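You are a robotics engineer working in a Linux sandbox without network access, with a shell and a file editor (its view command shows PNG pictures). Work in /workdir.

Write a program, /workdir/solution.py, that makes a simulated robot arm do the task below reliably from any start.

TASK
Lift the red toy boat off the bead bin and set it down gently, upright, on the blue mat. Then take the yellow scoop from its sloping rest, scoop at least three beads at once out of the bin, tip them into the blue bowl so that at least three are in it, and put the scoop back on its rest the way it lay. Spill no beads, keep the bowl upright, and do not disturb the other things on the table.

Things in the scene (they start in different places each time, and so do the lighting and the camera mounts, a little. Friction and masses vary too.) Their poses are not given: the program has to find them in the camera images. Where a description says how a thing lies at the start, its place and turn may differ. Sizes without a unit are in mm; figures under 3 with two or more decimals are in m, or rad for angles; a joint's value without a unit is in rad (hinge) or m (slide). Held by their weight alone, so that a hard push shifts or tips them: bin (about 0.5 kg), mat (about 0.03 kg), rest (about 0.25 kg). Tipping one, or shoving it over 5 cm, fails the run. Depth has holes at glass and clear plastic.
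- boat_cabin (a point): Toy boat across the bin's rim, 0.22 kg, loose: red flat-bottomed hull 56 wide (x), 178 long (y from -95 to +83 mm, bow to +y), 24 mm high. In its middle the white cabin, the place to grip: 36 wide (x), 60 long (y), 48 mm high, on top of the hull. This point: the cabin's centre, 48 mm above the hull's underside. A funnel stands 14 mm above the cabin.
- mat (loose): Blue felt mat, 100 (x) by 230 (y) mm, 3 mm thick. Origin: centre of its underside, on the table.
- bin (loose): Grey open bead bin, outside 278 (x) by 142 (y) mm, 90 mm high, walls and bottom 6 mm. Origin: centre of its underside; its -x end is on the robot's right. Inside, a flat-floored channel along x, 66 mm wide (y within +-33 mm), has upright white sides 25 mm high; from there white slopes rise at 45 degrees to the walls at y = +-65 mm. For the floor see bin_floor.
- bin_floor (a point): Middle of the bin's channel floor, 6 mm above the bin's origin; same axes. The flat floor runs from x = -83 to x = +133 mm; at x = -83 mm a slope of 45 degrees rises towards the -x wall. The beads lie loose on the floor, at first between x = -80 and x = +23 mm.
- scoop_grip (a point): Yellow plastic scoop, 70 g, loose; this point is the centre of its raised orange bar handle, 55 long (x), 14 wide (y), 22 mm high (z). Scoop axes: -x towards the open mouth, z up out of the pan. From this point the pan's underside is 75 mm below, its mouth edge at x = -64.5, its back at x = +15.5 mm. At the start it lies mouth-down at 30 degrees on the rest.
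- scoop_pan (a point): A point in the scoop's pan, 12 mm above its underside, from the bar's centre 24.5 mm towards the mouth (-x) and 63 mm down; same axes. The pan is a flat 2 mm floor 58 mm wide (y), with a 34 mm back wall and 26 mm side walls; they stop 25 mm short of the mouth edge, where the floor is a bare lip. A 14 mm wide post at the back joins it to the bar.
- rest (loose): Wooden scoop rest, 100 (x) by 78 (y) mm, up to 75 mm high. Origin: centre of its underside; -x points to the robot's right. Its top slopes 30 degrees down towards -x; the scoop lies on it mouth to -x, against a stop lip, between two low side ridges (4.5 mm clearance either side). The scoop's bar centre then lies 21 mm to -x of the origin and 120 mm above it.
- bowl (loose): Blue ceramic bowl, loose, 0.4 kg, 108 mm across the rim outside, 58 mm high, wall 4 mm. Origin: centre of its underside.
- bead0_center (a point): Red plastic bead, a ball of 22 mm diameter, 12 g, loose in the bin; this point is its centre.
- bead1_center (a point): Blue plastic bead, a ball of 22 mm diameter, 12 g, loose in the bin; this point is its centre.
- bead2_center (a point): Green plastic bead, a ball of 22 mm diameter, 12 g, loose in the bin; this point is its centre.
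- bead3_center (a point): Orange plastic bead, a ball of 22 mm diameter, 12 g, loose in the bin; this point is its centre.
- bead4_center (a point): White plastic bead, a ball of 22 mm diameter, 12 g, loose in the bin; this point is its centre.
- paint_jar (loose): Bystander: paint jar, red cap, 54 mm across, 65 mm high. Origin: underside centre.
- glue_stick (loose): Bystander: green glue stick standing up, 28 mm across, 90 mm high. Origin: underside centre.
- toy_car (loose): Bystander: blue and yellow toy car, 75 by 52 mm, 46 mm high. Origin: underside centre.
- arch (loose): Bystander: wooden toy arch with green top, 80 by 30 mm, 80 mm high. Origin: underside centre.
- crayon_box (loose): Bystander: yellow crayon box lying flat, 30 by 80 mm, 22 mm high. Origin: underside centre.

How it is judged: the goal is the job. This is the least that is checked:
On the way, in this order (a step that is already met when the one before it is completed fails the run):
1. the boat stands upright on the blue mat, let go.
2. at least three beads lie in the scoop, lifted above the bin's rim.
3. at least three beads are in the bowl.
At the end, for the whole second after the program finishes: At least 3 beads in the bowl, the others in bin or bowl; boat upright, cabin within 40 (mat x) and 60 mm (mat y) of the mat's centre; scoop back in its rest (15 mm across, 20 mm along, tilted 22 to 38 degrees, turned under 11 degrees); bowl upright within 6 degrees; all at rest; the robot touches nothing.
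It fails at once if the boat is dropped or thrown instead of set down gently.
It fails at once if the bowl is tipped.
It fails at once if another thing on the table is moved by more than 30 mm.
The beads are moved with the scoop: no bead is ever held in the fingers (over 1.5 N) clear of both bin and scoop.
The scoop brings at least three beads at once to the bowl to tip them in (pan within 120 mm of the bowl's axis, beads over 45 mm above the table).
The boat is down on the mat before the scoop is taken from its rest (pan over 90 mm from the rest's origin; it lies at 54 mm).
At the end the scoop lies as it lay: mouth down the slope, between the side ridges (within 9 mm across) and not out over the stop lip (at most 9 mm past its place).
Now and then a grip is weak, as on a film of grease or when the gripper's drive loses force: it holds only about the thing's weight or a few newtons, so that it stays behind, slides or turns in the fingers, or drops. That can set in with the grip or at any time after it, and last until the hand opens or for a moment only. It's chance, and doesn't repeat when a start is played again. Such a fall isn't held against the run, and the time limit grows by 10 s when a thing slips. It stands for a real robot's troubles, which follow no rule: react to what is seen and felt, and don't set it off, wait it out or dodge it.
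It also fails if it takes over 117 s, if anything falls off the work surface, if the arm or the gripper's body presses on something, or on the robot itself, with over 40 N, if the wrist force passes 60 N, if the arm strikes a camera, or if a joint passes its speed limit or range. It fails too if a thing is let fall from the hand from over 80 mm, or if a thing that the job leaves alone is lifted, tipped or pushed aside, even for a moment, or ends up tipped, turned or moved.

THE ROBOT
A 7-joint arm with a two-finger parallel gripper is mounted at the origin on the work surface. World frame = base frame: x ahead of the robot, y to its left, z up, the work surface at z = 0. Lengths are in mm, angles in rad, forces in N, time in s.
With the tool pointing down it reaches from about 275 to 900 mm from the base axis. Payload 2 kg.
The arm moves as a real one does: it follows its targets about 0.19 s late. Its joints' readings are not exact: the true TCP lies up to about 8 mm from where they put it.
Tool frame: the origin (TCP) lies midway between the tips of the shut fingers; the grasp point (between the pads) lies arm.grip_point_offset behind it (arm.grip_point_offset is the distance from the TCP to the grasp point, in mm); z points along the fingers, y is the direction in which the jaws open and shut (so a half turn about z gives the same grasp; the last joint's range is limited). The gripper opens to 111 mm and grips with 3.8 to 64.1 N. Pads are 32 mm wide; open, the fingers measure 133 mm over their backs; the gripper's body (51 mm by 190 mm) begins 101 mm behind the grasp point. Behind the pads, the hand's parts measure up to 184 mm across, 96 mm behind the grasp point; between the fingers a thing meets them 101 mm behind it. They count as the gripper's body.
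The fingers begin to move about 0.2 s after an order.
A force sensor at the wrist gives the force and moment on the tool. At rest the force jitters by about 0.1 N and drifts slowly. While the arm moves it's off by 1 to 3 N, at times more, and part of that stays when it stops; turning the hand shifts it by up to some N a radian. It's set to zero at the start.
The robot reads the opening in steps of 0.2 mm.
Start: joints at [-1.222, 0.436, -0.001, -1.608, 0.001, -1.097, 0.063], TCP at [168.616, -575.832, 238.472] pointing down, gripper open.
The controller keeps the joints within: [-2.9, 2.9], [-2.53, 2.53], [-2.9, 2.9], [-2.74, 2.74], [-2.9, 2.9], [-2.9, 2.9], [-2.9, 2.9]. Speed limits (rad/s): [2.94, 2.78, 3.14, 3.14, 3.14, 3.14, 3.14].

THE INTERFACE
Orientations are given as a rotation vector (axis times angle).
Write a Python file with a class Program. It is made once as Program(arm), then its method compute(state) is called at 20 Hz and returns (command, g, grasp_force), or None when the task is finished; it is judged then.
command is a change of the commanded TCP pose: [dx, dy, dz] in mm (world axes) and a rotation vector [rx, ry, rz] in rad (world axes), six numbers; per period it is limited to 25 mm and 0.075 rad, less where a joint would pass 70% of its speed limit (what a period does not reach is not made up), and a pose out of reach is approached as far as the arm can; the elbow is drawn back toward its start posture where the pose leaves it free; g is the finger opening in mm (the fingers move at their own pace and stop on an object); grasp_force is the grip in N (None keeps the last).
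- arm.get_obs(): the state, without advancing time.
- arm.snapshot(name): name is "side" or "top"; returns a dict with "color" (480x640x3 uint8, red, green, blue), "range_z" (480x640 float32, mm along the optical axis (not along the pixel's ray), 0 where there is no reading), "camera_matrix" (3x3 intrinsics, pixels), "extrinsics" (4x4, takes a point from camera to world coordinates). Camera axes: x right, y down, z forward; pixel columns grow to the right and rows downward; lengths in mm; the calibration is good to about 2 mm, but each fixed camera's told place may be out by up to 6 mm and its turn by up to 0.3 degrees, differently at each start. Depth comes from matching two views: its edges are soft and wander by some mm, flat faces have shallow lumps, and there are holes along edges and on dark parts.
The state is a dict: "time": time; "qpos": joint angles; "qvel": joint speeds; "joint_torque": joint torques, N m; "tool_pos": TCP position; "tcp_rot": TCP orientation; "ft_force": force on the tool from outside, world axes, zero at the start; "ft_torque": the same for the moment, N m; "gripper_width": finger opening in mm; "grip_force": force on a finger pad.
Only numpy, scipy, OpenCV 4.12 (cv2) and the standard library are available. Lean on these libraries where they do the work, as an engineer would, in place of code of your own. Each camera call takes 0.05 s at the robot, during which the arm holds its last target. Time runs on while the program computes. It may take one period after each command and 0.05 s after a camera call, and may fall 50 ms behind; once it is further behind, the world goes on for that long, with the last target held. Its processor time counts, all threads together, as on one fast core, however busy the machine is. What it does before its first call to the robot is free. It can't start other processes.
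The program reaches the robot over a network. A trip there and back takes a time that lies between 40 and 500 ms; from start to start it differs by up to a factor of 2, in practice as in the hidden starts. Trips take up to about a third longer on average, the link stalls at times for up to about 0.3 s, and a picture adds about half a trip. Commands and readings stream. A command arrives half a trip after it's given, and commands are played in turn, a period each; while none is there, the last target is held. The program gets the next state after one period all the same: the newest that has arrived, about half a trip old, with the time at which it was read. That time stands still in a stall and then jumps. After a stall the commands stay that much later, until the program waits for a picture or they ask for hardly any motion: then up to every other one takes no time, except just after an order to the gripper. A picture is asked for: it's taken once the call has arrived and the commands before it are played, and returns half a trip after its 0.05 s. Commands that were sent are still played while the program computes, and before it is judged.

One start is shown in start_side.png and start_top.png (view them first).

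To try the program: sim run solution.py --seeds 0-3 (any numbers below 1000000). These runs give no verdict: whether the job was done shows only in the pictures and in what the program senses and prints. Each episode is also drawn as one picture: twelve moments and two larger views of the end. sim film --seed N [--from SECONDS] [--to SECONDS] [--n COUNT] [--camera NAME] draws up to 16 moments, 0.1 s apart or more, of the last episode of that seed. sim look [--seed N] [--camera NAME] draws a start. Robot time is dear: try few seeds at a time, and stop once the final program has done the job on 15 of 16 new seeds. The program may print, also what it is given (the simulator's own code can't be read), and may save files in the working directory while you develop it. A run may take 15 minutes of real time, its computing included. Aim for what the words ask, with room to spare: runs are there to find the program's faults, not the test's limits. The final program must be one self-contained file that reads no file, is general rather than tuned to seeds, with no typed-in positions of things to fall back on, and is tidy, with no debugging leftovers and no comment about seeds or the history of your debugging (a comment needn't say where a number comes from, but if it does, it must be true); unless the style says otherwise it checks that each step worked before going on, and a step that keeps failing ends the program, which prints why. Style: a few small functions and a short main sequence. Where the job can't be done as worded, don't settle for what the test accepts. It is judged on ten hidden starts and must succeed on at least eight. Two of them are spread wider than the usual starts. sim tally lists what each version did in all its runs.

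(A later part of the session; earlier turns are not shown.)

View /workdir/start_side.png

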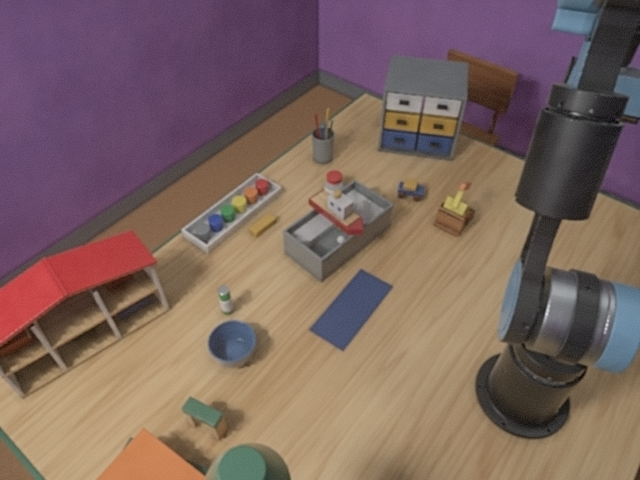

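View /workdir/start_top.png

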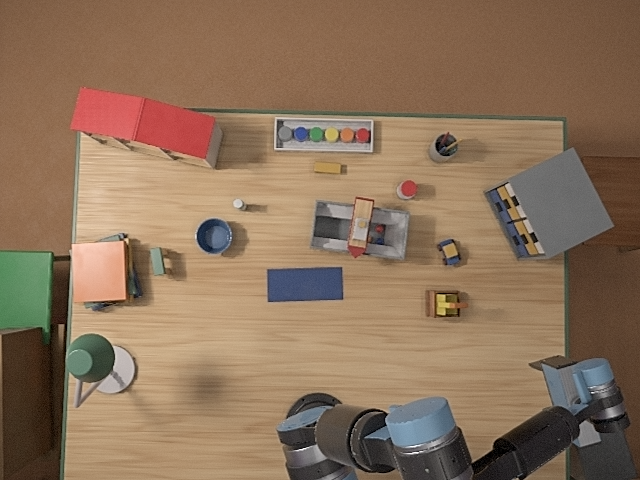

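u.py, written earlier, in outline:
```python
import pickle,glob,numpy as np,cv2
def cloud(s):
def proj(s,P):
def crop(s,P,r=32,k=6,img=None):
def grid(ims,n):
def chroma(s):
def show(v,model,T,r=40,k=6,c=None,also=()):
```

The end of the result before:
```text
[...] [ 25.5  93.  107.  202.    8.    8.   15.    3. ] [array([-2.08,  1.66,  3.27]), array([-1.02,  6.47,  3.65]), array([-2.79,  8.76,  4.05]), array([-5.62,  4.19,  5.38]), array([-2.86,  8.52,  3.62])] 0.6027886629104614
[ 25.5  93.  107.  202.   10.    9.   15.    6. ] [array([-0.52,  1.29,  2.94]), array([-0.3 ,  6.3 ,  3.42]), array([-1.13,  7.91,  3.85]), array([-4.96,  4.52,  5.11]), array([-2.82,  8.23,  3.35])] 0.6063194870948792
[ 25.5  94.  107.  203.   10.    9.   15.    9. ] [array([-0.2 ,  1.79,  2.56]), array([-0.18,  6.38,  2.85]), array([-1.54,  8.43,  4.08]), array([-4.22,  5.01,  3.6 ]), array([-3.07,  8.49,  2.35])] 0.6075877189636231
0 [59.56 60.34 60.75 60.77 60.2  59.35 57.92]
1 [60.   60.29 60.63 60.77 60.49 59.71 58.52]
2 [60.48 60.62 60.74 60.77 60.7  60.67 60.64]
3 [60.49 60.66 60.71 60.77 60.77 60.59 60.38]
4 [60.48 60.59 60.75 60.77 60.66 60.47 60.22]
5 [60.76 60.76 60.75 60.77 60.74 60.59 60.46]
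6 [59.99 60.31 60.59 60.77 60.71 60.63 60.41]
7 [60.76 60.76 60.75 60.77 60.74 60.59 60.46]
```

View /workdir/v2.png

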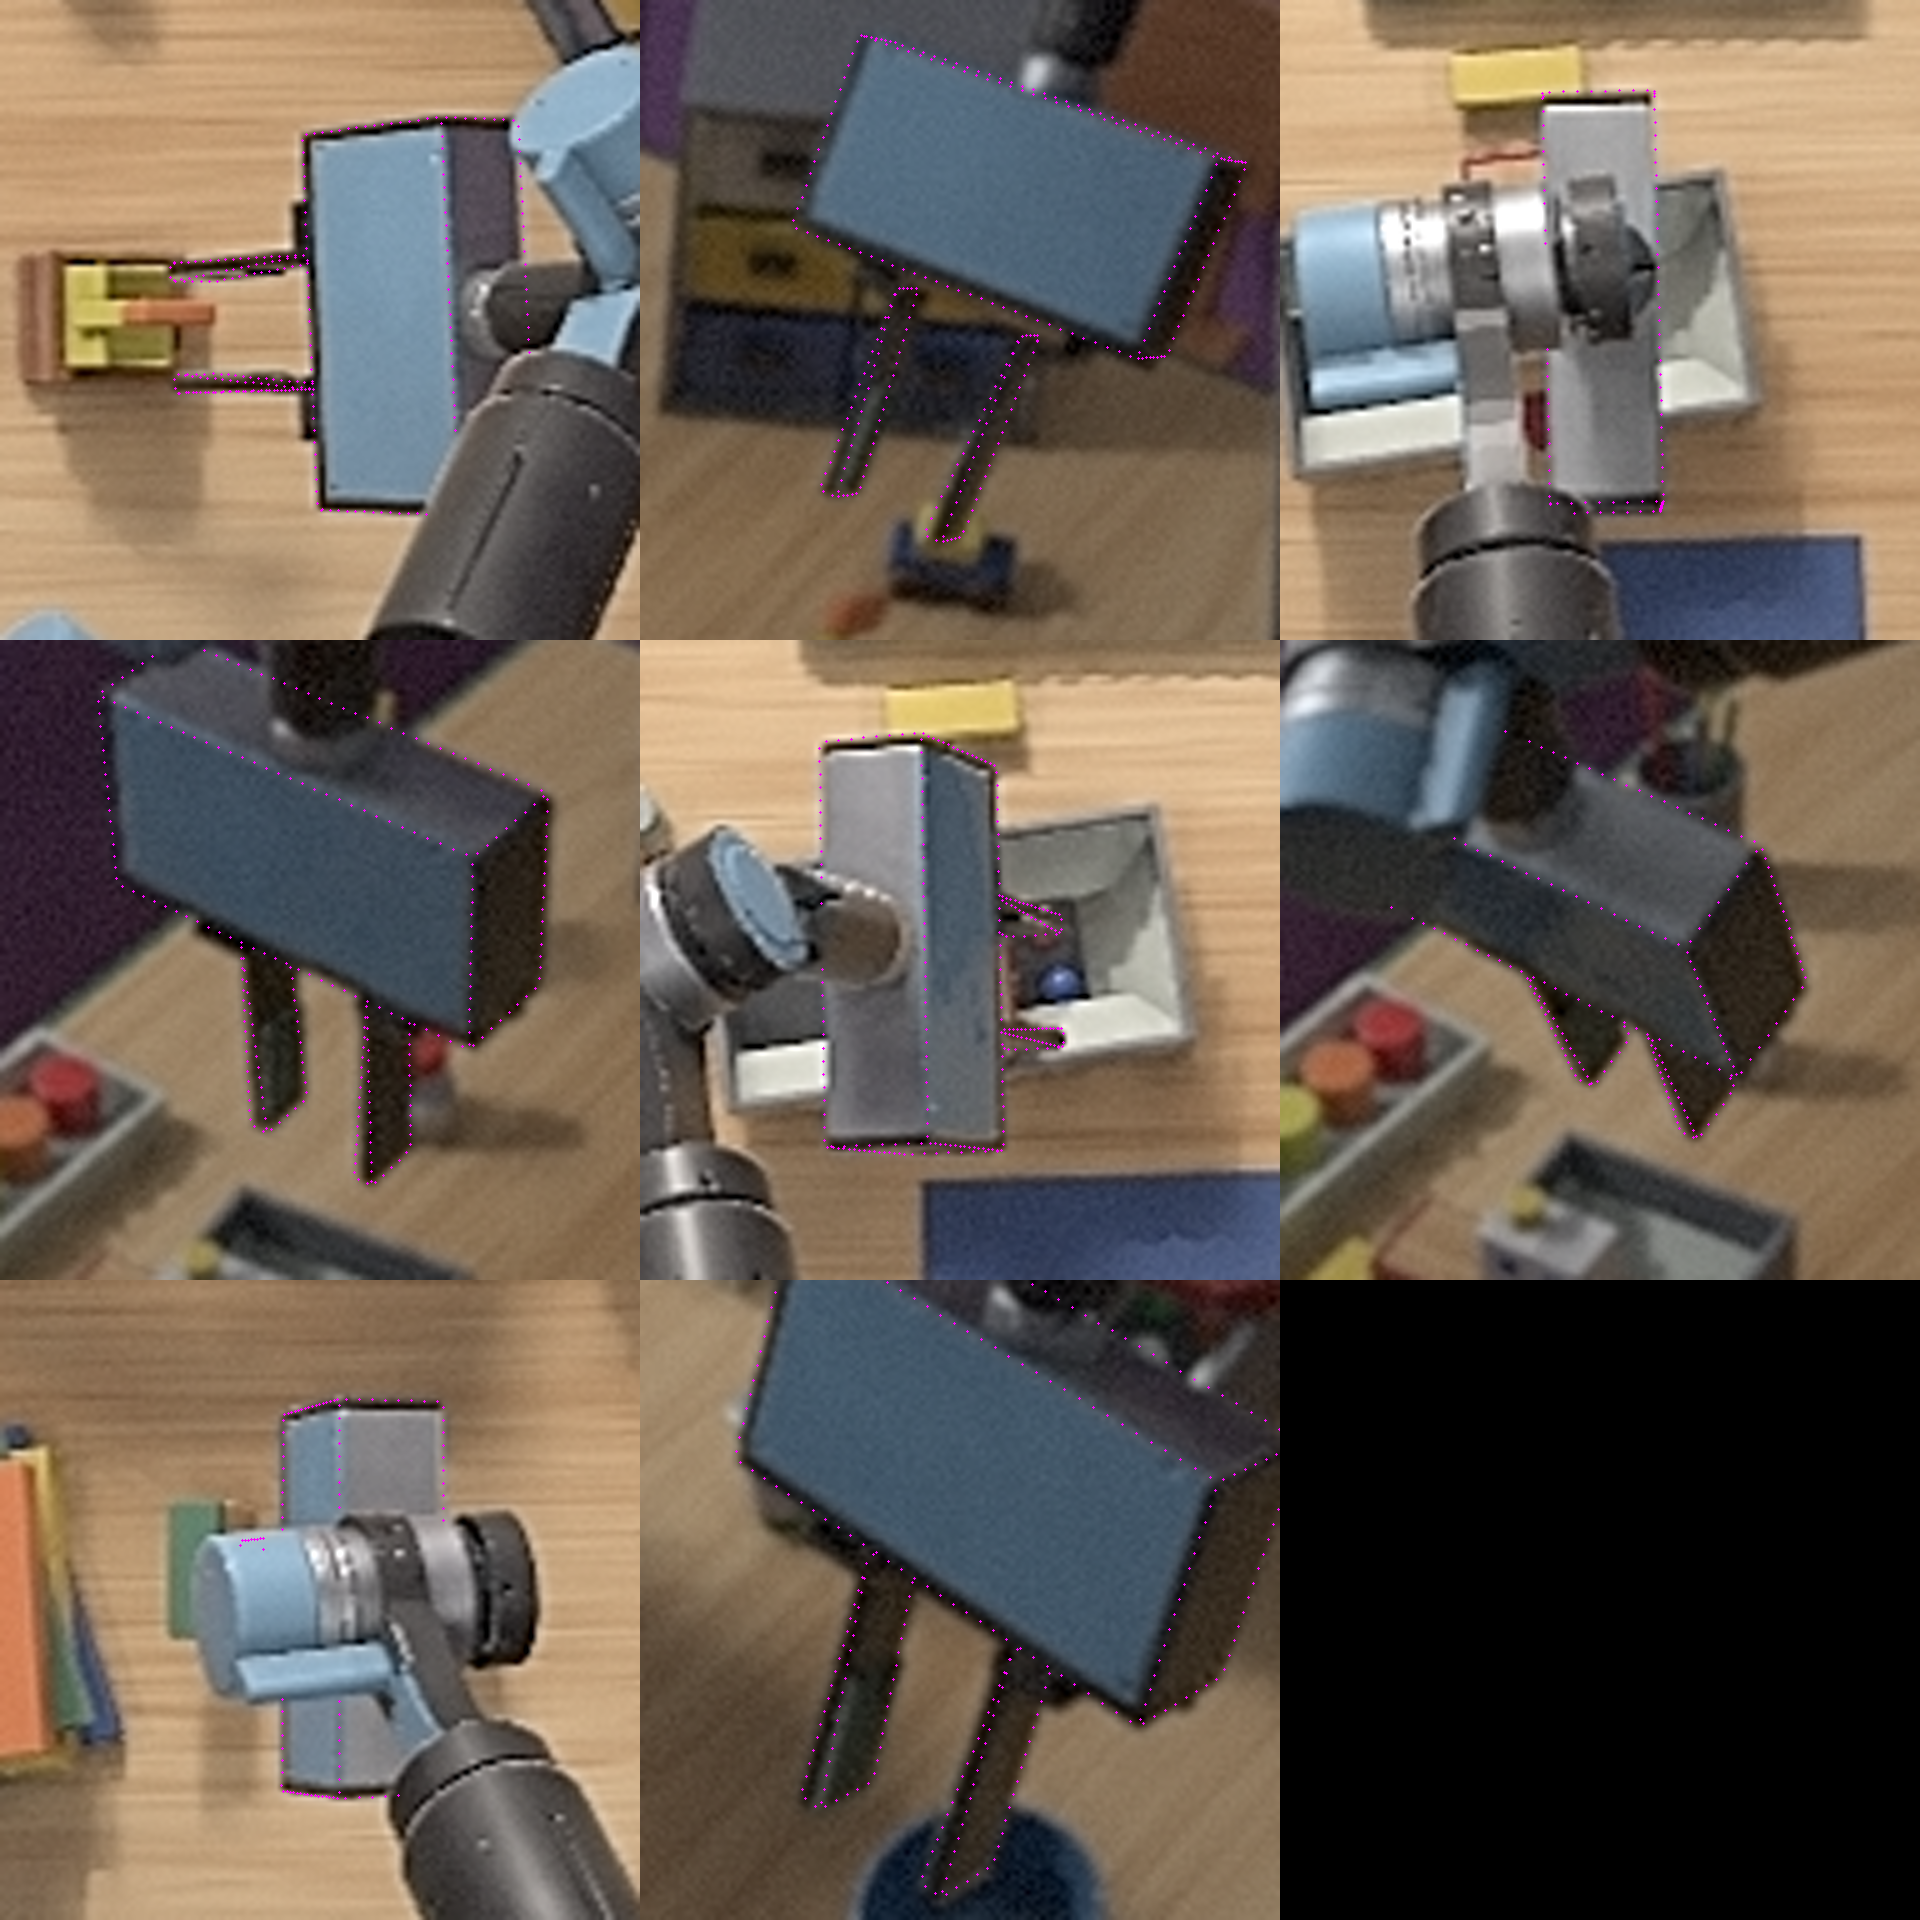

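```bash
cd /workdir; cat > solution.py <<'E'
"""Set the boat on the mat, scoop beads from the bin into the bowl, and put the scoop back."""
import cv2
import numpy as np
from numpy.linalg import inv, norm
from scipy.ndimage import uniform_filter1d
from scipy.optimize import differential_evolution, least_squares
from scipy.spatial import ConvexHull
from scipy.spatial.transform import Rotation

PERIOD = 0.05
GREY, BLUE, YELLOW, ORANGE, RED = (-.16, .24), (-.4, .52), (-.1, -.42), (.32, -.15), (.55, .1)


class Failed(Exception):
    """A step did not work."""


def require(ok, why):
    if not ok:
        raise Failed(why)


def pose(x=0, y=0, z=0, yaw=0, pitch=0, roll=0):
    v = np.stack(np.broadcast_arrays(x, y, z, yaw, pitch, roll), -1).astype(float)
    T = np.tile(np.eye(4), v.shape[:-1] + (1, 1))
    T[..., :3, :3] = Rotation.from_euler("ZYX", v[..., 3:], degrees=True).as_matrix()
    T[..., :3, 3] = v[..., :3]
    return T


def coords(T):
    return np.r_[T[:3, 3], Rotation.from_matrix(T[:3, :3]).as_euler("ZYX", degrees=True)]


def apply(T, points):
    return np.asarray(points) @ T[:3, :3].T + T[:3, 3]


def box(x, y, z):
    return np.array(np.meshgrid(x, y, z), float).reshape(3, -1).T


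def prism(profile, axis, ends):
    return np.vstack([np.insert(np.array(profile, float), axis, end, axis=1) for end in ends])


def squash(tint):
    return np.float32(tint / (norm(tint, axis=-1, keepdims=True) + .2))


class View:
    def __init__(self, shot, fix=np.eye(4)):
        self.K, self.T, self.depth = shot["camera_matrix"], fix @ shot["extrinsics"], shot["range_z"]
        v, u = np.indices(self.depth.shape, np.float32)
        rays = cv2.transform(np.dstack([u, v]), self.T[:3, :3] @ inv(self.K))
        self.xyz = rays * np.where(self.depth > 0, self.depth, np.nan)[..., None] + np.float32(self.T[:3, 3])
        x, y, self.z = np.moveaxis(self.xyz, 2, 0)
        self.near = (x > 150) & (x < 850) & (abs(y) < 600)
        self.table = self.near & (abs(self.z) < 20)
        log = np.log(np.float32(shot["color"]) + 8)
        log -= np.median(log[self.table][::20], axis=0)
        self.light, tint = log[..., 1], log[..., ::2] - log[..., 1:2]
        self.hue = squash(tint)
        smooth = cv2.GaussianBlur(np.dstack([2 * np.exp(self.light / 2), 1.5 * tint]), (0, 0), 0.7)
        gx, gy = (cv2.Scharr(smooth, -1, *d, scale=1 / 32) for d in ((1, 0), (0, 1)))
        self.edges = np.dstack([cv2.transform(g, np.ones((1, 3))) for g in (gx * gx, gx * gy, gy * gy)])

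    def project(self, points, T=np.eye(4)):
        P = np.float32(self.K @ (inv(self.T) @ T)[..., :3, :])
        u, v, z = np.moveaxis(P[..., :3] @ np.float32(points).T + P[..., 3:], -2, 0)
        return u / z, v / z, z

    def read(self, image, points, T=np.eye(4)[None]):
        return cv2.remap(image, *self.project(points, T)[:2], cv2.INTER_LINEAR)

    def like(self, tint, tolerance=.3):
        return norm(self.hue - squash(np.array(tint)), axis=-1) < tolerance

    def blob(self, mask, name, opening=3):
        mask = cv2.morphologyEx(np.uint8(mask & self.near), cv2.MORPH_OPEN, np.ones((opening, opening)))
        count, labels, stats, _ = cv2.connectedComponentsWithStats(mask)
        require(count > 1, f"the {name} is not in sight")
        return self.xyz[labels == 1 + np.argmax(stats[1:, cv2.CC_STAT_AREA])]


def level(shot):
    view = View(shot)
    points, eye = view.xyz[view.table][::10], pose(*view.T[:3, 3])

    def fix(v):
        return eye @ pose(z=v[0], pitch=v[1], roll=v[2]) @ inv(eye)
    return fix(least_squares(lambda v: apply(fix(v), points)[:, 2], np.zeros(3), loss="cauchy", f_scale=6).x)


def calibrate(shots):
    fixes = [level(shot) for shot in shots]
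    views = list(map(View, shots, fixes))
    step, corner, shape = 3, np.array([200, -540, 1.5]), (360, 200)

    def on_table(cells):
        return np.pad(cells, ((0, 0), (0, 1))) * step + corner

    def rectify(view, image):
        u, v, _ = view.project(on_table(np.indices(shape)[::-1].reshape(2, -1).T))
        return cv2.remap(image, u.reshape(shape), v.reshape(shape), cv2.INTER_LINEAR)

    def grain(blur):
        maps = [rectify(view, view.light) for view in views]
        return [cv2.GaussianBlur(m, (0, 0), blur) - cv2.GaussianBlur(m, (0, 0), 2.5 * blur) for m in maps]
    bare = [rectify(view, 1 - cv2.medianBlur(np.uint8(view.z > 12), 5)) for view in views]
    mask, stop, warp = cv2.erode(bare[0] & bare[1], np.ones((11, 11))), (3, 20, 1e-4), np.eye(3, dtype=np.float32)
    warp[:2] = cv2.findTransformECC(*grain(4), warp[:2].copy(), cv2.MOTION_TRANSLATION, stop, mask, 1)[1]
    match, warp = cv2.findTransformECC(*grain(1.2), warp, cv2.MOTION_HOMOGRAPHY, stop, mask, 1)
    require(match > .6, "the two cameras' pictures of the table do not match")
    cells = np.float32(np.argwhere(mask)[::100, ::-1])
    pixels = np.column_stack(views[1].project(on_table(cv2.perspectiveTransform(cells[None], warp)[0]))[:2])
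    _, turn, shift = cv2.solvePnP(on_table(cells), pixels, views[1].K, None)
    to_side = pose(*shift[:, 0])
    to_side[:3, :3] = cv2.Rodrigues(turn)[0]
    return fixes[0], inv(shots[1]["extrinsics"] @ to_side)


class Model:
    def __init__(self, step, *parts):
        self.hulls = [ConvexHull(corners) for _, corners in parts]
        edges, faces, rng = [], [], np.random.default_rng(0)
        for (tint, corners), hull in zip(parts, self.hulls):
            for (i, k), j in np.ndenumerate(hull.neighbors):
                if i < j and hull.equations[i, :3] @ hull.equations[j, :3] < .8:
                    a, b = corners[np.delete(hull.simplices[i], k)]
                    count = round(norm(b - a) / step)
                    edges += [[*a + (b - a) * (n + .5) / count, *(b - a) / norm(b - a)] for n in range(count)]
            for a, b, c in corners[hull.simplices] if tint else ():
                count = rng.poisson(norm(np.cross(b - a, c - a)) / (2 * step) ** 2)
                faces += [[*w @ [a, b, c], *tint] for w in rng.dirichlet([1, 1, 1], count)]
        self.edges, self.faces = np.array(edges), np.reshape(faces, (-1, 5))

    def visible(self, samples, view, T):
        points = samples[:, :3]
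        u, v, z = view.project(points, T)
        depth = view.depth[np.clip(np.int32(v + .5), 0, 479), np.clip(np.int32(u + .5), 0, 639)]
        seen = (depth == 0) | (depth > z - 90)
        rays = apply(inv(T), view.T[:3, 3]) - points
        for hull in self.hulls:
            normals, offsets = hull.equations[:, :3].T, hull.equations[:, 3]
            rate = rays @ normals
            t = -(points @ normals + offsets + .2) / rate
            seen &= np.where(rate > 0, t, 1).min(1) < np.where(rate < 0, t, 0).max(1)
        return samples[seen]

    def scorer(self, views, guess):
        lines, patches = [], []
        for view in views:
            edges, faces = self.visible(self.edges, view, guess), self.visible(self.faces, view, guess)
            if len(edges):
                du, dv, _ = np.subtract(view.project(edges[:, :3] + edges[:, 3:], guess), view.project(edges[:, :3], guess))
                lines.append((view, edges[:, :3], np.column_stack([dv * dv, -2 * du * dv, du * du]) / (du * du + dv * dv)[:, None]))
            if len(faces):
                patches.append((view, faces[:, :3], squash(faces[:, 3:])))
        require(lines, "a thing is hidden from both cameras")

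        def score(T):
            slope = np.hstack([abs(np.einsum("nmk,mk->nm", v.read(v.edges, p, T), across)) ** .5 for v, p, across in lines])
            misses = [v.read(v.hue, p, T) - hue for v, p, hue in patches]
            colour = np.exp(-8 * np.hstack([np.einsum("nmk,nmk->nm", m, m) for m in misses])).mean(1) if misses else 0 * slope[:, 0]
            return (slope / (slope + .1)).mean(1), colour
        return score

    def fit(self, views, guess, **spans):
        for shrink in (1, .25):
            score = self.scorer(views, guess)

            def cost(v):
                edges, colour = score(guess @ pose(**dict(zip(spans, v))))
                return -edges - .4 * colour
            best = differential_evolution(cost, [(-s * shrink, s * shrink) for s in spans.values()], maxiter=25, tol=1e-3,
                                          x0=np.zeros(len(spans)), polish=False, vectorized=True, updating="deferred", rng=0)
            guess = guess @ pose(**dict(zip(spans, best.x)))
        return guess, np.ravel(score(guess[None]))


PAN_PARTS = [(YELLOW, prism([(12, -57), (20, -57), (26, -11), (18, -11)], 1, (-7, 7))),
             (YELLOW, box((-64.5, 15.5), (-29, 29), (-75, -73))), (YELLOW, box((13.5, 15.5), (-29, 29), (-75, -41))),
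             *[(YELLOW, box((-39.5, 15.5), (27 * s, 29 * s), (-75, -49))) for s in (-1, 1)]]
PAN = Model(4, *PAN_PARTS)
SCOOP = Model(4, (ORANGE, box((-27.5, 27.5), (-7, 7), (-11, 11))), *PAN_PARTS)
LIP = pose(-64.5, 0, -75)
BOAT = Model(6, (None, prism([(-28, -95), (28, -95), (28, 55), (0, 83), (-28, 55)], 2, (-48, -24))),
             (GREY, box((-18, 18), (-30, 30), (-24, 24))))
BIN = Model(10, *[(None, prism([(-139, 71 * s), (139, 71 * s), (133, 65 * s), (-133, 65 * s)], 2, (0, 90))) for s in (-1, 1)],
            *[(None, prism([(139 * s, -71), (139 * s, 71), (133 * s, 65), (133 * s, -65)], 2, (0, 90))) for s in (-1, 1)],
            *[(None, prism([(33 * s, 6), (33 * s, 31), (65 * s, 63), (65 * s, 6)], 0, (-133, 133))) for s in (-1, 1)],
            (None, prism([(-83, 6), (-133, 56), (-133, 6)], 1, (-65, 65))), (GREY, box((-133, 133), (-33, 33), (0, 6))))
BOWL = Model(7, (BLUE, np.array([(r * np.cos(a), r * np.sin(a), z) for r, z in ((54, 58), (54, 56)) for a in np.arange(36) * np.pi / 18])))


def hand_model(width):
    return Model(6, (None, box((-25.5, 25.5), (-95, 95), (107, 205))), (None, box((-25.5, 25.5), (-90, 90), (112, 205))),
                 *[(None, box((-15.5, 15.5), (s * width / 2, s * (width / 2 + 10)), (-11.5, 96))) for s in (-1, 1)])


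def outline(points, z, heading):
    (x, y), (w, h), angle = cv2.minAreaRect(np.float32(points[:, :2]))
    return pose(x, y, z, heading + (angle + 90 * (w < h) - heading + 90) % 180 - 90)


def find_mat(views):
    top = views[0]
    return outline(top.blob(top.like(BLUE, .12) & (top.z < 18), "mat", 5), 3, 90)


def find_bowl(views):
    top = views[0]
    points = top.blob(top.like(BLUE, .25) & (top.z > 20) & (top.z < 75), "bowl", 2)
    return BOWL.fit(views, pose(*np.median(points[:, :2], axis=0)), x=30, y=30)[0]


def find_bin(views):
    top = views[0]
    points = top.blob(top.like(GREY, .25) & (top.z < 105), "bin", 1)
    return BIN.fit(views, outline(points, 0, 90), x=30, y=20, z=3, yaw=10)[0]


def find_boat(views):
    top = views[0]
    guess = outline(top.blob((top.z > 103) & (top.z < 180), "boat", 7), 138, 0) @ pose(yaw=90) @ pose(y=6)
    return BOAT.fit(views, guess, x=15, y=15, z=5, yaw=8)[0]


def find_scoop(views):
    top = views[0]
    x, y, _ = np.median(top.blob(top.like(YELLOW) & (top.z > 35) & (top.z < 130), "scoop"), axis=0)
    flat = pose(x, y - 15, 120, 90)
    found = SCOOP.fit(views, flat @ pose(pitch=-30), x=25, y=15, z=15, yaw=15)[0]
    return pose(*coords(found)[:4], -30)


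class Robot:
    def __init__(self, arm):
        self.arm, self.state = arm, arm.get_obs()
        self.tool = pose(z=-arm.grip_point_offset, roll=180)
        self.goal, self.error, self.held = self.measured(), np.zeros(3), np.eye(4)
        self.opening, self.force, self.fixes = self.state["gripper_width"], 20, None

    def measured(self):
        tcp = pose(*self.state["tool_pos"])
        tcp[:3, :3] = Rotation.from_rotvec(self.state["tcp_rot"]).as_matrix()
        return tcp @ inv(self.tool)

    def where(self):
        return pose(*self.error) @ self.goal @ self.held

    def step(self, target):
        old, self.goal = self.goal @ self.tool, pose(*-self.error) @ target @ inv(self.held)
        new = self.goal @ self.tool
        turn = Rotation.from_matrix(new[:3, :3] @ old[:3, :3].T).as_rotvec()
        return np.r_[new[:3, 3] - old[:3, 3], turn], self.opening, self.force

    def wait(self, seconds):
        forces = []
        for _ in range(round(seconds / PERIOD)):
            yield self.step(self.where())
            forces.append(self.state["ft_force"])
        return np.mean(forces, axis=0)

    def settle(self):
        for _ in range(40):
            yield from self.wait(PERIOD)
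            miss = coords(inv(self.goal) @ self.measured())
            if norm(miss[:3]) < 3 and norm(miss[3:]) < 1 and abs(self.state["qvel"]).max() < .02:
                return
        self.goal = self.measured()

    def move(self, *targets, speed=300, turn=60, ramp=.4):
        points = np.array([coords(T) for T in (self.where(), *targets)])
        points[:, 3:] = np.unwrap(points[:, 3:], period=360, axis=0)
        legs = []
        for a, b in zip(points, points[1:]):
            seconds = max(norm((b - a)[:3]) / speed, norm((b - a)[3:]) / turn)
            legs.append(np.linspace(a, b, int(seconds / PERIOD) + 2)[1:])
        n = round(ramp / PERIOD / 2)
        path = uniform_filter1d(np.vstack([points[[0] * n], *legs, points[[-1] * n]]), 2 * n + 1, axis=0, mode="nearest")
        for target in pose(*path.T):
            yield self.step(target)

    def touch(self, direction, reach, speed=3):
        yield from self.settle()
        free = yield from self.wait(.25)
        for _ in range(round(reach / speed / PERIOD)):
            yield self.step(pose(*np.multiply(direction, speed * PERIOD)) @ self.where())
            if (free - self.state["ft_force"]) @ direction > 1.6:
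                return True
        return False

    def fingers(self, opening, force):
        self.opening, self.force = opening, force
        start = self.state["gripper_width"]
        for _ in range(20):
            before, time = self.state["gripper_width"], self.state["time"]
            yield from self.wait(.1)
            width = self.state["gripper_width"]
            if abs(width - start) > 3 and abs(width - before) < .5 and self.state["time"] > time:
                return

    def pictures(self):
        shots = [self.arm.snapshot(name) for name in ("top", "side")]
        self.fixes = self.fixes or calibrate(shots)
        return list(map(View, shots, self.fixes))

    def look(self):
        yield from self.settle()
        views = self.pictures()
        hand, score = hand_model(self.state["gripper_width"]).fit(views, pose(*self.error) @ self.goal, x=14, y=14, z=14)
        self.error = (hand - self.goal)[:3, 3]
        self.log("hand", self.error, score)
        return views

    def log(self, *a):
        print(f"{self.state['time']:.1f}", *[np.round(coords(x) if np.shape(x) == (4, 4) else x, 2) if not isinstance(x, str) else x for x in a])


def raised(T, height):
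    return pose(z=height) @ T


def at_height(T, z):
    return raised(T, z - T[2, 3])


def move_boat(robot, boat, mat):
    grip = pose(z=3, yaw=-90)
    robot.opening = 70
    yield from robot.move(at_height(robot.where(), 260), at_height(boat @ grip, 240), boat @ pose(z=65) @ grip)
    yield from robot.look()
    yield from robot.move(boat @ grip, speed=120)
    yield from robot.settle()
    yield from robot.fingers(0, 15)
    robot.held = inv(grip)
    place = mat @ pose(z=48, yaw=-90)
    yield from robot.move(raised(boat, 15), speed=80)
    yield from robot.move(at_height(place, 153), raised(place, 15), speed=150)
    views = yield from robot.look()
    seen, score = BOAT.fit(views, robot.where(), y=12, z=12, roll=10)
    robot.log("boat in hand", inv(robot.where()) @ seen, score)
    yield from robot.move(raised(place, 4), speed=50)
    robot.log("touch", (yield from robot.touch([0, 0, -1], 14, 4)), robot.where())
    yield from robot.fingers(70, 15)
    robot.held = np.eye(4)
    yield from robot.move(raised(robot.where(), 70), pose(320, place[1, 3], 200, -90))
    views = yield from robot.look()
    seen, score = BOAT.fit(views, place, x=15, y=15, z=8, yaw=8)
    robot.log("boat on mat", inv(place) @ seen, score)
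    return views


def measure_scoop(robot):
    views = yield from robot.look()
    guess = robot.where() @ inv(LIP)
    seen, score = PAN.fit(views, guess, x=10, y=4, z=10, pitch=20)
    robot.log("scoop in hand", inv(guess) @ seen, score)
    robot.held = robot.held @ inv(robot.where()) @ seen @ LIP
    return views


def take_scoop(robot, scoop):
    grip = pose(x=-3, z=-1, yaw=180)
    robot.opening = 50
    yield from robot.move(at_height(scoop @ pose(z=50) @ grip, 200), scoop @ pose(z=50) @ grip)
    yield from robot.look()
    yield from robot.move(scoop @ grip, speed=100)
    yield from robot.settle()
    yield from robot.fingers(0, 40)
    robot.held = inv(grip) @ LIP
    yield from robot.move(scoop @ LIP @ pose(x=3, z=20), speed=60)
    yield from robot.move(at_height(robot.where(), 115))


def scoop_beads(robot, tub):
    def lip(x, z, pitch):
        return tub @ pose(x, 0, 6 + z, pitch=pitch)
    start = 35
    yield from robot.move(lip(start, 108, -28))
    yield from measure_scoop(robot)
    yield from robot.move(lip(start, 90, -28), lip(start, 35, -28), speed=120)
    yield from robot.move(lip(start, 4, -28), speed=40)
    robot.log("touch", (yield from robot.touch([0, 0, -1], 12)), inv(tub) @ robot.where())
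    tub = raised(tub, coords(inv(tub) @ robot.where())[2] - 6 + 1.2)
    yield from robot.move(lip(start, 1.2, -28), lip(0, 1.2, -28), lip(-55, 1.2, -15), speed=50, ramp=.2)
    yield from robot.move(lip(-84, 1.2, -12), lip(-90, 7, 0), lip(-117, 34, 20), speed=25, turn=20, ramp=.1)
    yield from robot.move(lip(-105, 60, 22), lip(-100, 135, 22), speed=100)
    yield from measure_scoop(robot)


def pour(robot, bowl):
    over = pose(*bowl[:3, 3], 90)
    yield from robot.move(over @ pose(-5, 0, 140, pitch=22), speed=180)
    yield from measure_scoop(robot)
    yield from robot.move(over @ pose(-5, 0, 82, pitch=10), speed=100)
    yield from robot.move(over @ pose(0, 0, 66), over @ pose(0, 0, 56, pitch=-15), over @ pose(0, 0, 50, pitch=-30), speed=30, turn=18)
    yield from robot.wait(.6)
    yield from robot.move(over @ pose(0, 0, 115, pitch=-30), speed=150)


def return_scoop(robot, home):
    place = home @ LIP @ pose(x=3)
    yield from robot.move(at_height(place, 115), place @ pose(z=45))
    yield from measure_scoop(robot)
    robot.force = 15
    yield from robot.move(place @ pose(z=25), place @ pose(z=4), speed=50)
    robot.log("touch", (yield from robot.touch(-place[:3, 2], 12)), inv(place) @ robot.where())
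    yield from robot.fingers(50, 15)
    robot.held = np.eye(4)
    yield from robot.move(robot.where() @ pose(z=60), speed=150)
    views = yield from robot.look()
    seen, score = SCOOP.fit(views, home, x=15, y=10, z=10, yaw=10, pitch=10)
    robot.log("scoop home", inv(home) @ seen, score)


def job(robot):
    views = robot.pictures()
    mat, bowl, boat, home = find_mat(views), find_bowl(views), find_boat(views), find_scoop(views)
    robot.log(mat, bowl, boat, home)
    views = yield from move_boat(robot, boat, mat)
    tub = find_bin(views)
    robot.log("bin", tub)
    yield from take_scoop(robot, home)
    yield from scoop_beads(robot, tub)
    yield from pour(robot, bowl)
    yield from return_scoop(robot, home)


class Program:
    def __init__(self, arm):
        self.robot = Robot(arm)
        self.steps = job(self.robot)

    def compute(self, state):
        self.robot.state = state
        try:
            return next(self.steps, None)
        except Failed as why:
            print("Stopped:", why)
E
cat > hook.py <<'E'


# ---- development recorder ----
import pickle as _pk, os as _os, traceback as _tb
np.set_printoptions(suppress=True, linewidth=200)
_P = Program
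class Program(_P):
    def __init__(self, arm):
        rec = self.rec = dict(log=[], shots=[])
        me = self
        class A:
            grip_point_offset = arm.grip_point_offset
            def get_obs(s): return arm.get_obs()
            def snapshot(s, n):
                r = arm.snapshot(n); b = me.robot
                rec['shots'].append(dict(r, name=n, state=b.state, goal=b.goal, held=b.held, error=b.error)); return r
        super().__init__(A())
        self.tag = _os.getpid(); print('rec', self.tag)
    def compute(self, state):
        try: c = super().compute(state)
        except Exception: print(_tb.format_exc()); c = None
        b = self.robot
        self.rec['log'].append(dict(state, where=b.where(), g=b.opening, f=b.force))
        if c is None or state['time'] > 115 and not self.rec.get('saved'):
            self.rec['fixes'] = b.fixes; self.rec['saved'] = 1
            _pk.dump(self.rec, open(f'/workdir/data/r{self.tag}.pkl', 'wb'))
        return c
E
cat > dev.sh <<'E'
cat solution.py hook.py > dev.py; sim run dev.py --seeds $1 | tee -a runs.log
E
cat > t4.py <<'E'
from u import D,grid,np,cv2
import solution as S,time
for d in D:
    shots=[d['top0'],d['side0']];t=time.process_time();V=list(map(S.View,shots,S.calibrate(shots)));t1=time.process_time()
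    r=[S.coords(f(V))[:4] for f in (S.find_mat,S.find_bowl,S.find_boat,S.find_scoop)]
    print(*r,round(t1-t,2),round(time.process_time()-t1,2))
E
python3 t4.py
```

```text
Traceback (most recent call last):
  File "/workdir/t4.py", line 5, in <module>
    r=[S.coords(f(V))[:4] for f in (S.find_mat,S.find_bowl,S.find_boat,S.find_scoop)]
                ~^^^
  File "/workdir/solution.py", line 209, in find_mat
    return outline(top.blob(top.like(BLUE, .12) & (top.z < 18), "mat", 5), 3, 90)
  File "/workdir/solution.py", line 203, in outline
    (x, y), (w, h), angle = cv2.minAreaRect(np.float32(points[:, :2]))
                            ~~~~~~~~~~~~~~~^^^^^^^^^^^^^^^^^^^^^^^^^^^
cv2.error: OpenCV(4.12.0) /io/opencv/modules/imgproc/src/convhull.cpp:143: error: (-215:Assertion failed) total >= 0 && (depth == CV_32F || depth == CV_32S) in function 'convexHull'
```

```bash
cd /workdir; sed -i 's/cv2.minAreaRect(np.float32(points\[:, :2\]))/cv2.minAreaRect(points[:, :2].copy())/; s/"bowl", 2)/"bowl", 1)/' solution.py; python3 t4.py
```

```text
[443.32 121.95   3.    84.05] [ 635.38 -105.17    0.      0.  ] [630.6    1.72 139.03  85.87] [587.33 370.01 119.89  84.8 ] 0.67 0.31
[434.97 -34.21   3.    90.39] [610.4  -23.17   0.     0.  ] [616.11  50.94 138.87  94.29] [ 460.3  -278.31  119.49   88.93] 0.61 0.24
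[465.95  17.91   3.    85.63] [629.95 -82.14   0.     0.  ] [624.77  17.01 134.51  71.76] [489.71 321.95 120.93  92.69] 0.62 0.38
[462.69 -24.41   3.    90.87] [ 678.81 -235.69    0.      0.  ] [ 656.87 -157.06  139.13   84.09] [ 387.76 -348.6   119.52  101.59] 0.62 0.33
[455.05  52.35   3.    89.47] [ 652.71 -184.94    0.      0.  ] [648.82 -98.79 135.81  74.82] [ 459.15 -263.23  121.38   88.29] 0.64 0.3
[ 472.17 -391.7     3.     60.21] [657.42 162.41   0.     0.  ] [617.43  52.01 138.94  76.17] [532.81 371.26 119.83  97.93] 0.65 0.38
[422.29  -7.84   3.    97.42] [653.12 -17.18   0.     0.  ] [639.29 108.33 139.3   82.9 ] [476.62 210.48 121.5   96.43] 0.57 0.36
[406.42 102.72   3.    87.33] [578.17  -8.05   0.     0.  ] [557.72  64.45 138.94  92.34] [ 568.55 -271.98  122.23   92.  ] 0.77 0.25
[423.75 -86.84   3.    87.11] [ 603.16 -569.56    0.      0.  ] [575.12 156.41 141.08  91.88] [ 513.93 -317.36  122.25   89.46] 0.63 0.3
[ 443.29 -118.55    3.     84.73] [ 646.21 -209.8     0.      0.  ] [ 617.13 -111.17  136.17  104.15] [428.62 299.66 119.5   95.82] 0.62 0.34
[398.83 240.27   3.     1.66] [ 622.01 -104.97    0.      0.  ] [614.04 -26.24 137.85  91.29] [ 519.45 -306.23  122.29   99.95] 0.71 0.35
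[443.28  95.53   3.    89.69] [664.03 181.15   0.     0.  ] [631.86  72.93 137.18  72.3 ] [ 590.57 -392.22  124.39   99.32] 0.77 0.31
[495.95 -62.3    3.    90.29] [692.61  44.19   0.     0.  ] [692.16 122.71 139.04  75.76] [551.76 353.45 120.33  88.34] 0.68 0.36
[ 521.19 -361.03    3.    179.28] [ 667.51 -148.51    0.      0.  ] [646.9  -68.68 137.41  74.85] [601.88 211.89 120.62  88.8 ] 0.5 0.21
[ 414.42 -100.95    3.     85.64] [636.59 -77.07   0.     0.  ] [629.68  18.46 135.98 101.32] [ 416.76 -355.37  121.93   89.13] 0.5 0.32
[433.86 305.56   3.    82.84] [ 678.21 -166.94    0.      0.  ] [690.21 -75.02 136.55  79.05] [ 456.86 -333.83  122.32  102.58] 0.77 0.36
```

```bash
cd /workdir; python3 - <<'E'
from u import D,grid,np,cv2
import solution as S
def un(h): n=np.linalg.norm(h,axis=-1,keepdims=True); return h*.2/(1-n)
for d in D:
    v=S.View(d['top0'],S.level(d['top0']));t=un(v.hue);n=v.near&(v.xyz[...,0]>300)&(abs(v.xyz[...,1])<470)&(v.xyz[...,0]<780)
    out=[]
    for m in ((t[...,1]>.35)&(v.z<12),(t[...,0]<-.3)&(v.z>25)&(v.z<70),(t[...,1]>.15)&(t[...,0]>-.25)&(v.z>30)&(v.z<95),(t[...,1]<-.25)&(t[...,0]<0)&(v.z>50)):
        out.append(np.percentile(t[m&n],[10,50,90],axis=0).ravel())
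    print(*out)
E
```

```text
[-0.36  0.37 -0.34  0.48 -0.26  0.5 ] [-0.49  0.36 -0.45  0.41 -0.34  0.46] [-0.18  0.17 -0.17  0.19 -0.09  0.2 ] [-0.08 -0.64 -0.05 -0.43 -0.01 -0.3 ]
[-0.37  0.41 -0.34  0.55 -0.26  0.58] [-0.53  0.38 -0.44  0.46 -0.32  0.54] [-0.18  0.17 -0.18  0.19 -0.09  0.21] [-0.11 -0.76 -0.08 -0.36 -0.03 -0.27]
[-0.42  0.43 -0.33  0.55 -0.25  0.57] [-0.51  0.39 -0.45  0.44 -0.32  0.51] [-0.16  0.18 -0.15  0.23 -0.02  0.24] [-0.03 -0.41 -0.02 -0.33 -0.   -0.27]
[-0.34  0.42 -0.31  0.54 -0.23  0.56] [-0.51  0.1  -0.41  0.52 -0.32  0.57] [-0.16  0.18 -0.15  0.19 -0.01  0.22] [-0.02 -0.37 -0.01 -0.32 -0.   -0.27]
[-0.38  0.4  -0.33  0.48 -0.26  0.5 ] [-0.54  0.09 -0.41  0.49 -0.32  0.54] [-0.17  0.18 -0.15  0.2   0.02  0.22] [-0.07 -0.38 -0.06 -0.32 -0.05 -0.26]
[-0.34  0.43 -0.3   0.54 -0.22  0.57] [-0.53  0.41 -0.44  0.45 -0.35  0.55] [-0.14  0.18 -0.13  0.21  0.06  0.23] [-0.02 -0.3  -0.01 -0.29 -0.   -0.28]
[-0.26  0.39 -0.25  0.44 -0.21  0.46] [-0.37  0.03 -0.33  0.21 -0.31  0.38] [-0.16  0.16 -0.14  0.18 -0.11  0.19] [-0.05 -0.36 -0.03 -0.3  -0.01 -0.26]
[-0.39  0.42 -0.34  0.52 -0.25  0.54] [-0.57  0.1  -0.52  0.56 -0.33  0.59] [-0.18  0.19 -0.16  0.22 -0.01  0.24] [-0.1  -0.51 -0.08 -0.34 -0.02 -0.27]
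[-0.37  0.41 -0.34  0.53 -0.26  0.55] [-0.58  0.07 -0.48  0.46 -0.32  0.52] [-0.17  0.15 -0.16  0.16  0.18  0.19] [-0.11 -0.6  -0.1  -0.37 -0.04 -0.28]
[-0.36  0.42 -0.32  0.51 -0.25  0.52] [-0.47  0.07 -0.42  0.45 -0.32  0.52] [-0.17  0.17 -0.16  0.2  -0.03  0.21] [-0.02 -0.34 -0.01 -0.3  -0.   -0.26]
[-0.26  0.4  -0.24  0.51 -0.18  0.52] [-0.37  0.01 -0.33  0.49 -0.31  0.55] [-0.16  0.18 -0.14  0.22 -0.07  0.23] [-0.14 -0.62 -0.13 -0.36 -0.05 -0.27]
[-0.41  0.43 -0.34  0.53 -0.27  0.55] [-0.58  0.11 -0.49  0.51 -0.32  0.55] [-0.19  0.17 -0.18  0.19 -0.07  0.2 ] [-0.15 -0.6  -0.13 -0.37 -0.06 -0.27]
[-0.38  0.4  -0.33  0.54 -0.25  0.56] [-0.54  0.07 -0.44  0.42 -0.33  0.51] [-0.18  0.17 -0.16  0.19 -0.02  0.2 ] [-0.09 -0.53 -0.05 -0.38 -0.02 -0.28]
[-0.27  0.41 -0.25  0.49 -0.2   0.5 ] [-0.37  0.43 -0.35  0.47 -0.31  0.48] [-0.15  0.18 -0.13  0.22 -0.03  0.23] [-0.05 -0.37 -0.02 -0.32 -0.   -0.26]
[-0.34  0.4  -0.31  0.51 -0.24  0.53] [-0.52  0.09 -0.44  0.48 -0.33  0.55] [-0.15  0.18 -0.14  0.21 -0.03  0.22] [-0.04 -0.42 -0.03 -0.34 -0.01 -0.26]
[-0.26  0.37 -0.25  0.45 -0.2   0.46] [-0.32  0.08 -0.31  0.09 -0.3   0.37] [-0.13  0.16 -0.11  0.2  -0.05  0.21] [-0.09 -0.54 -0.07 -0.35 -0.02 -0.27]
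```

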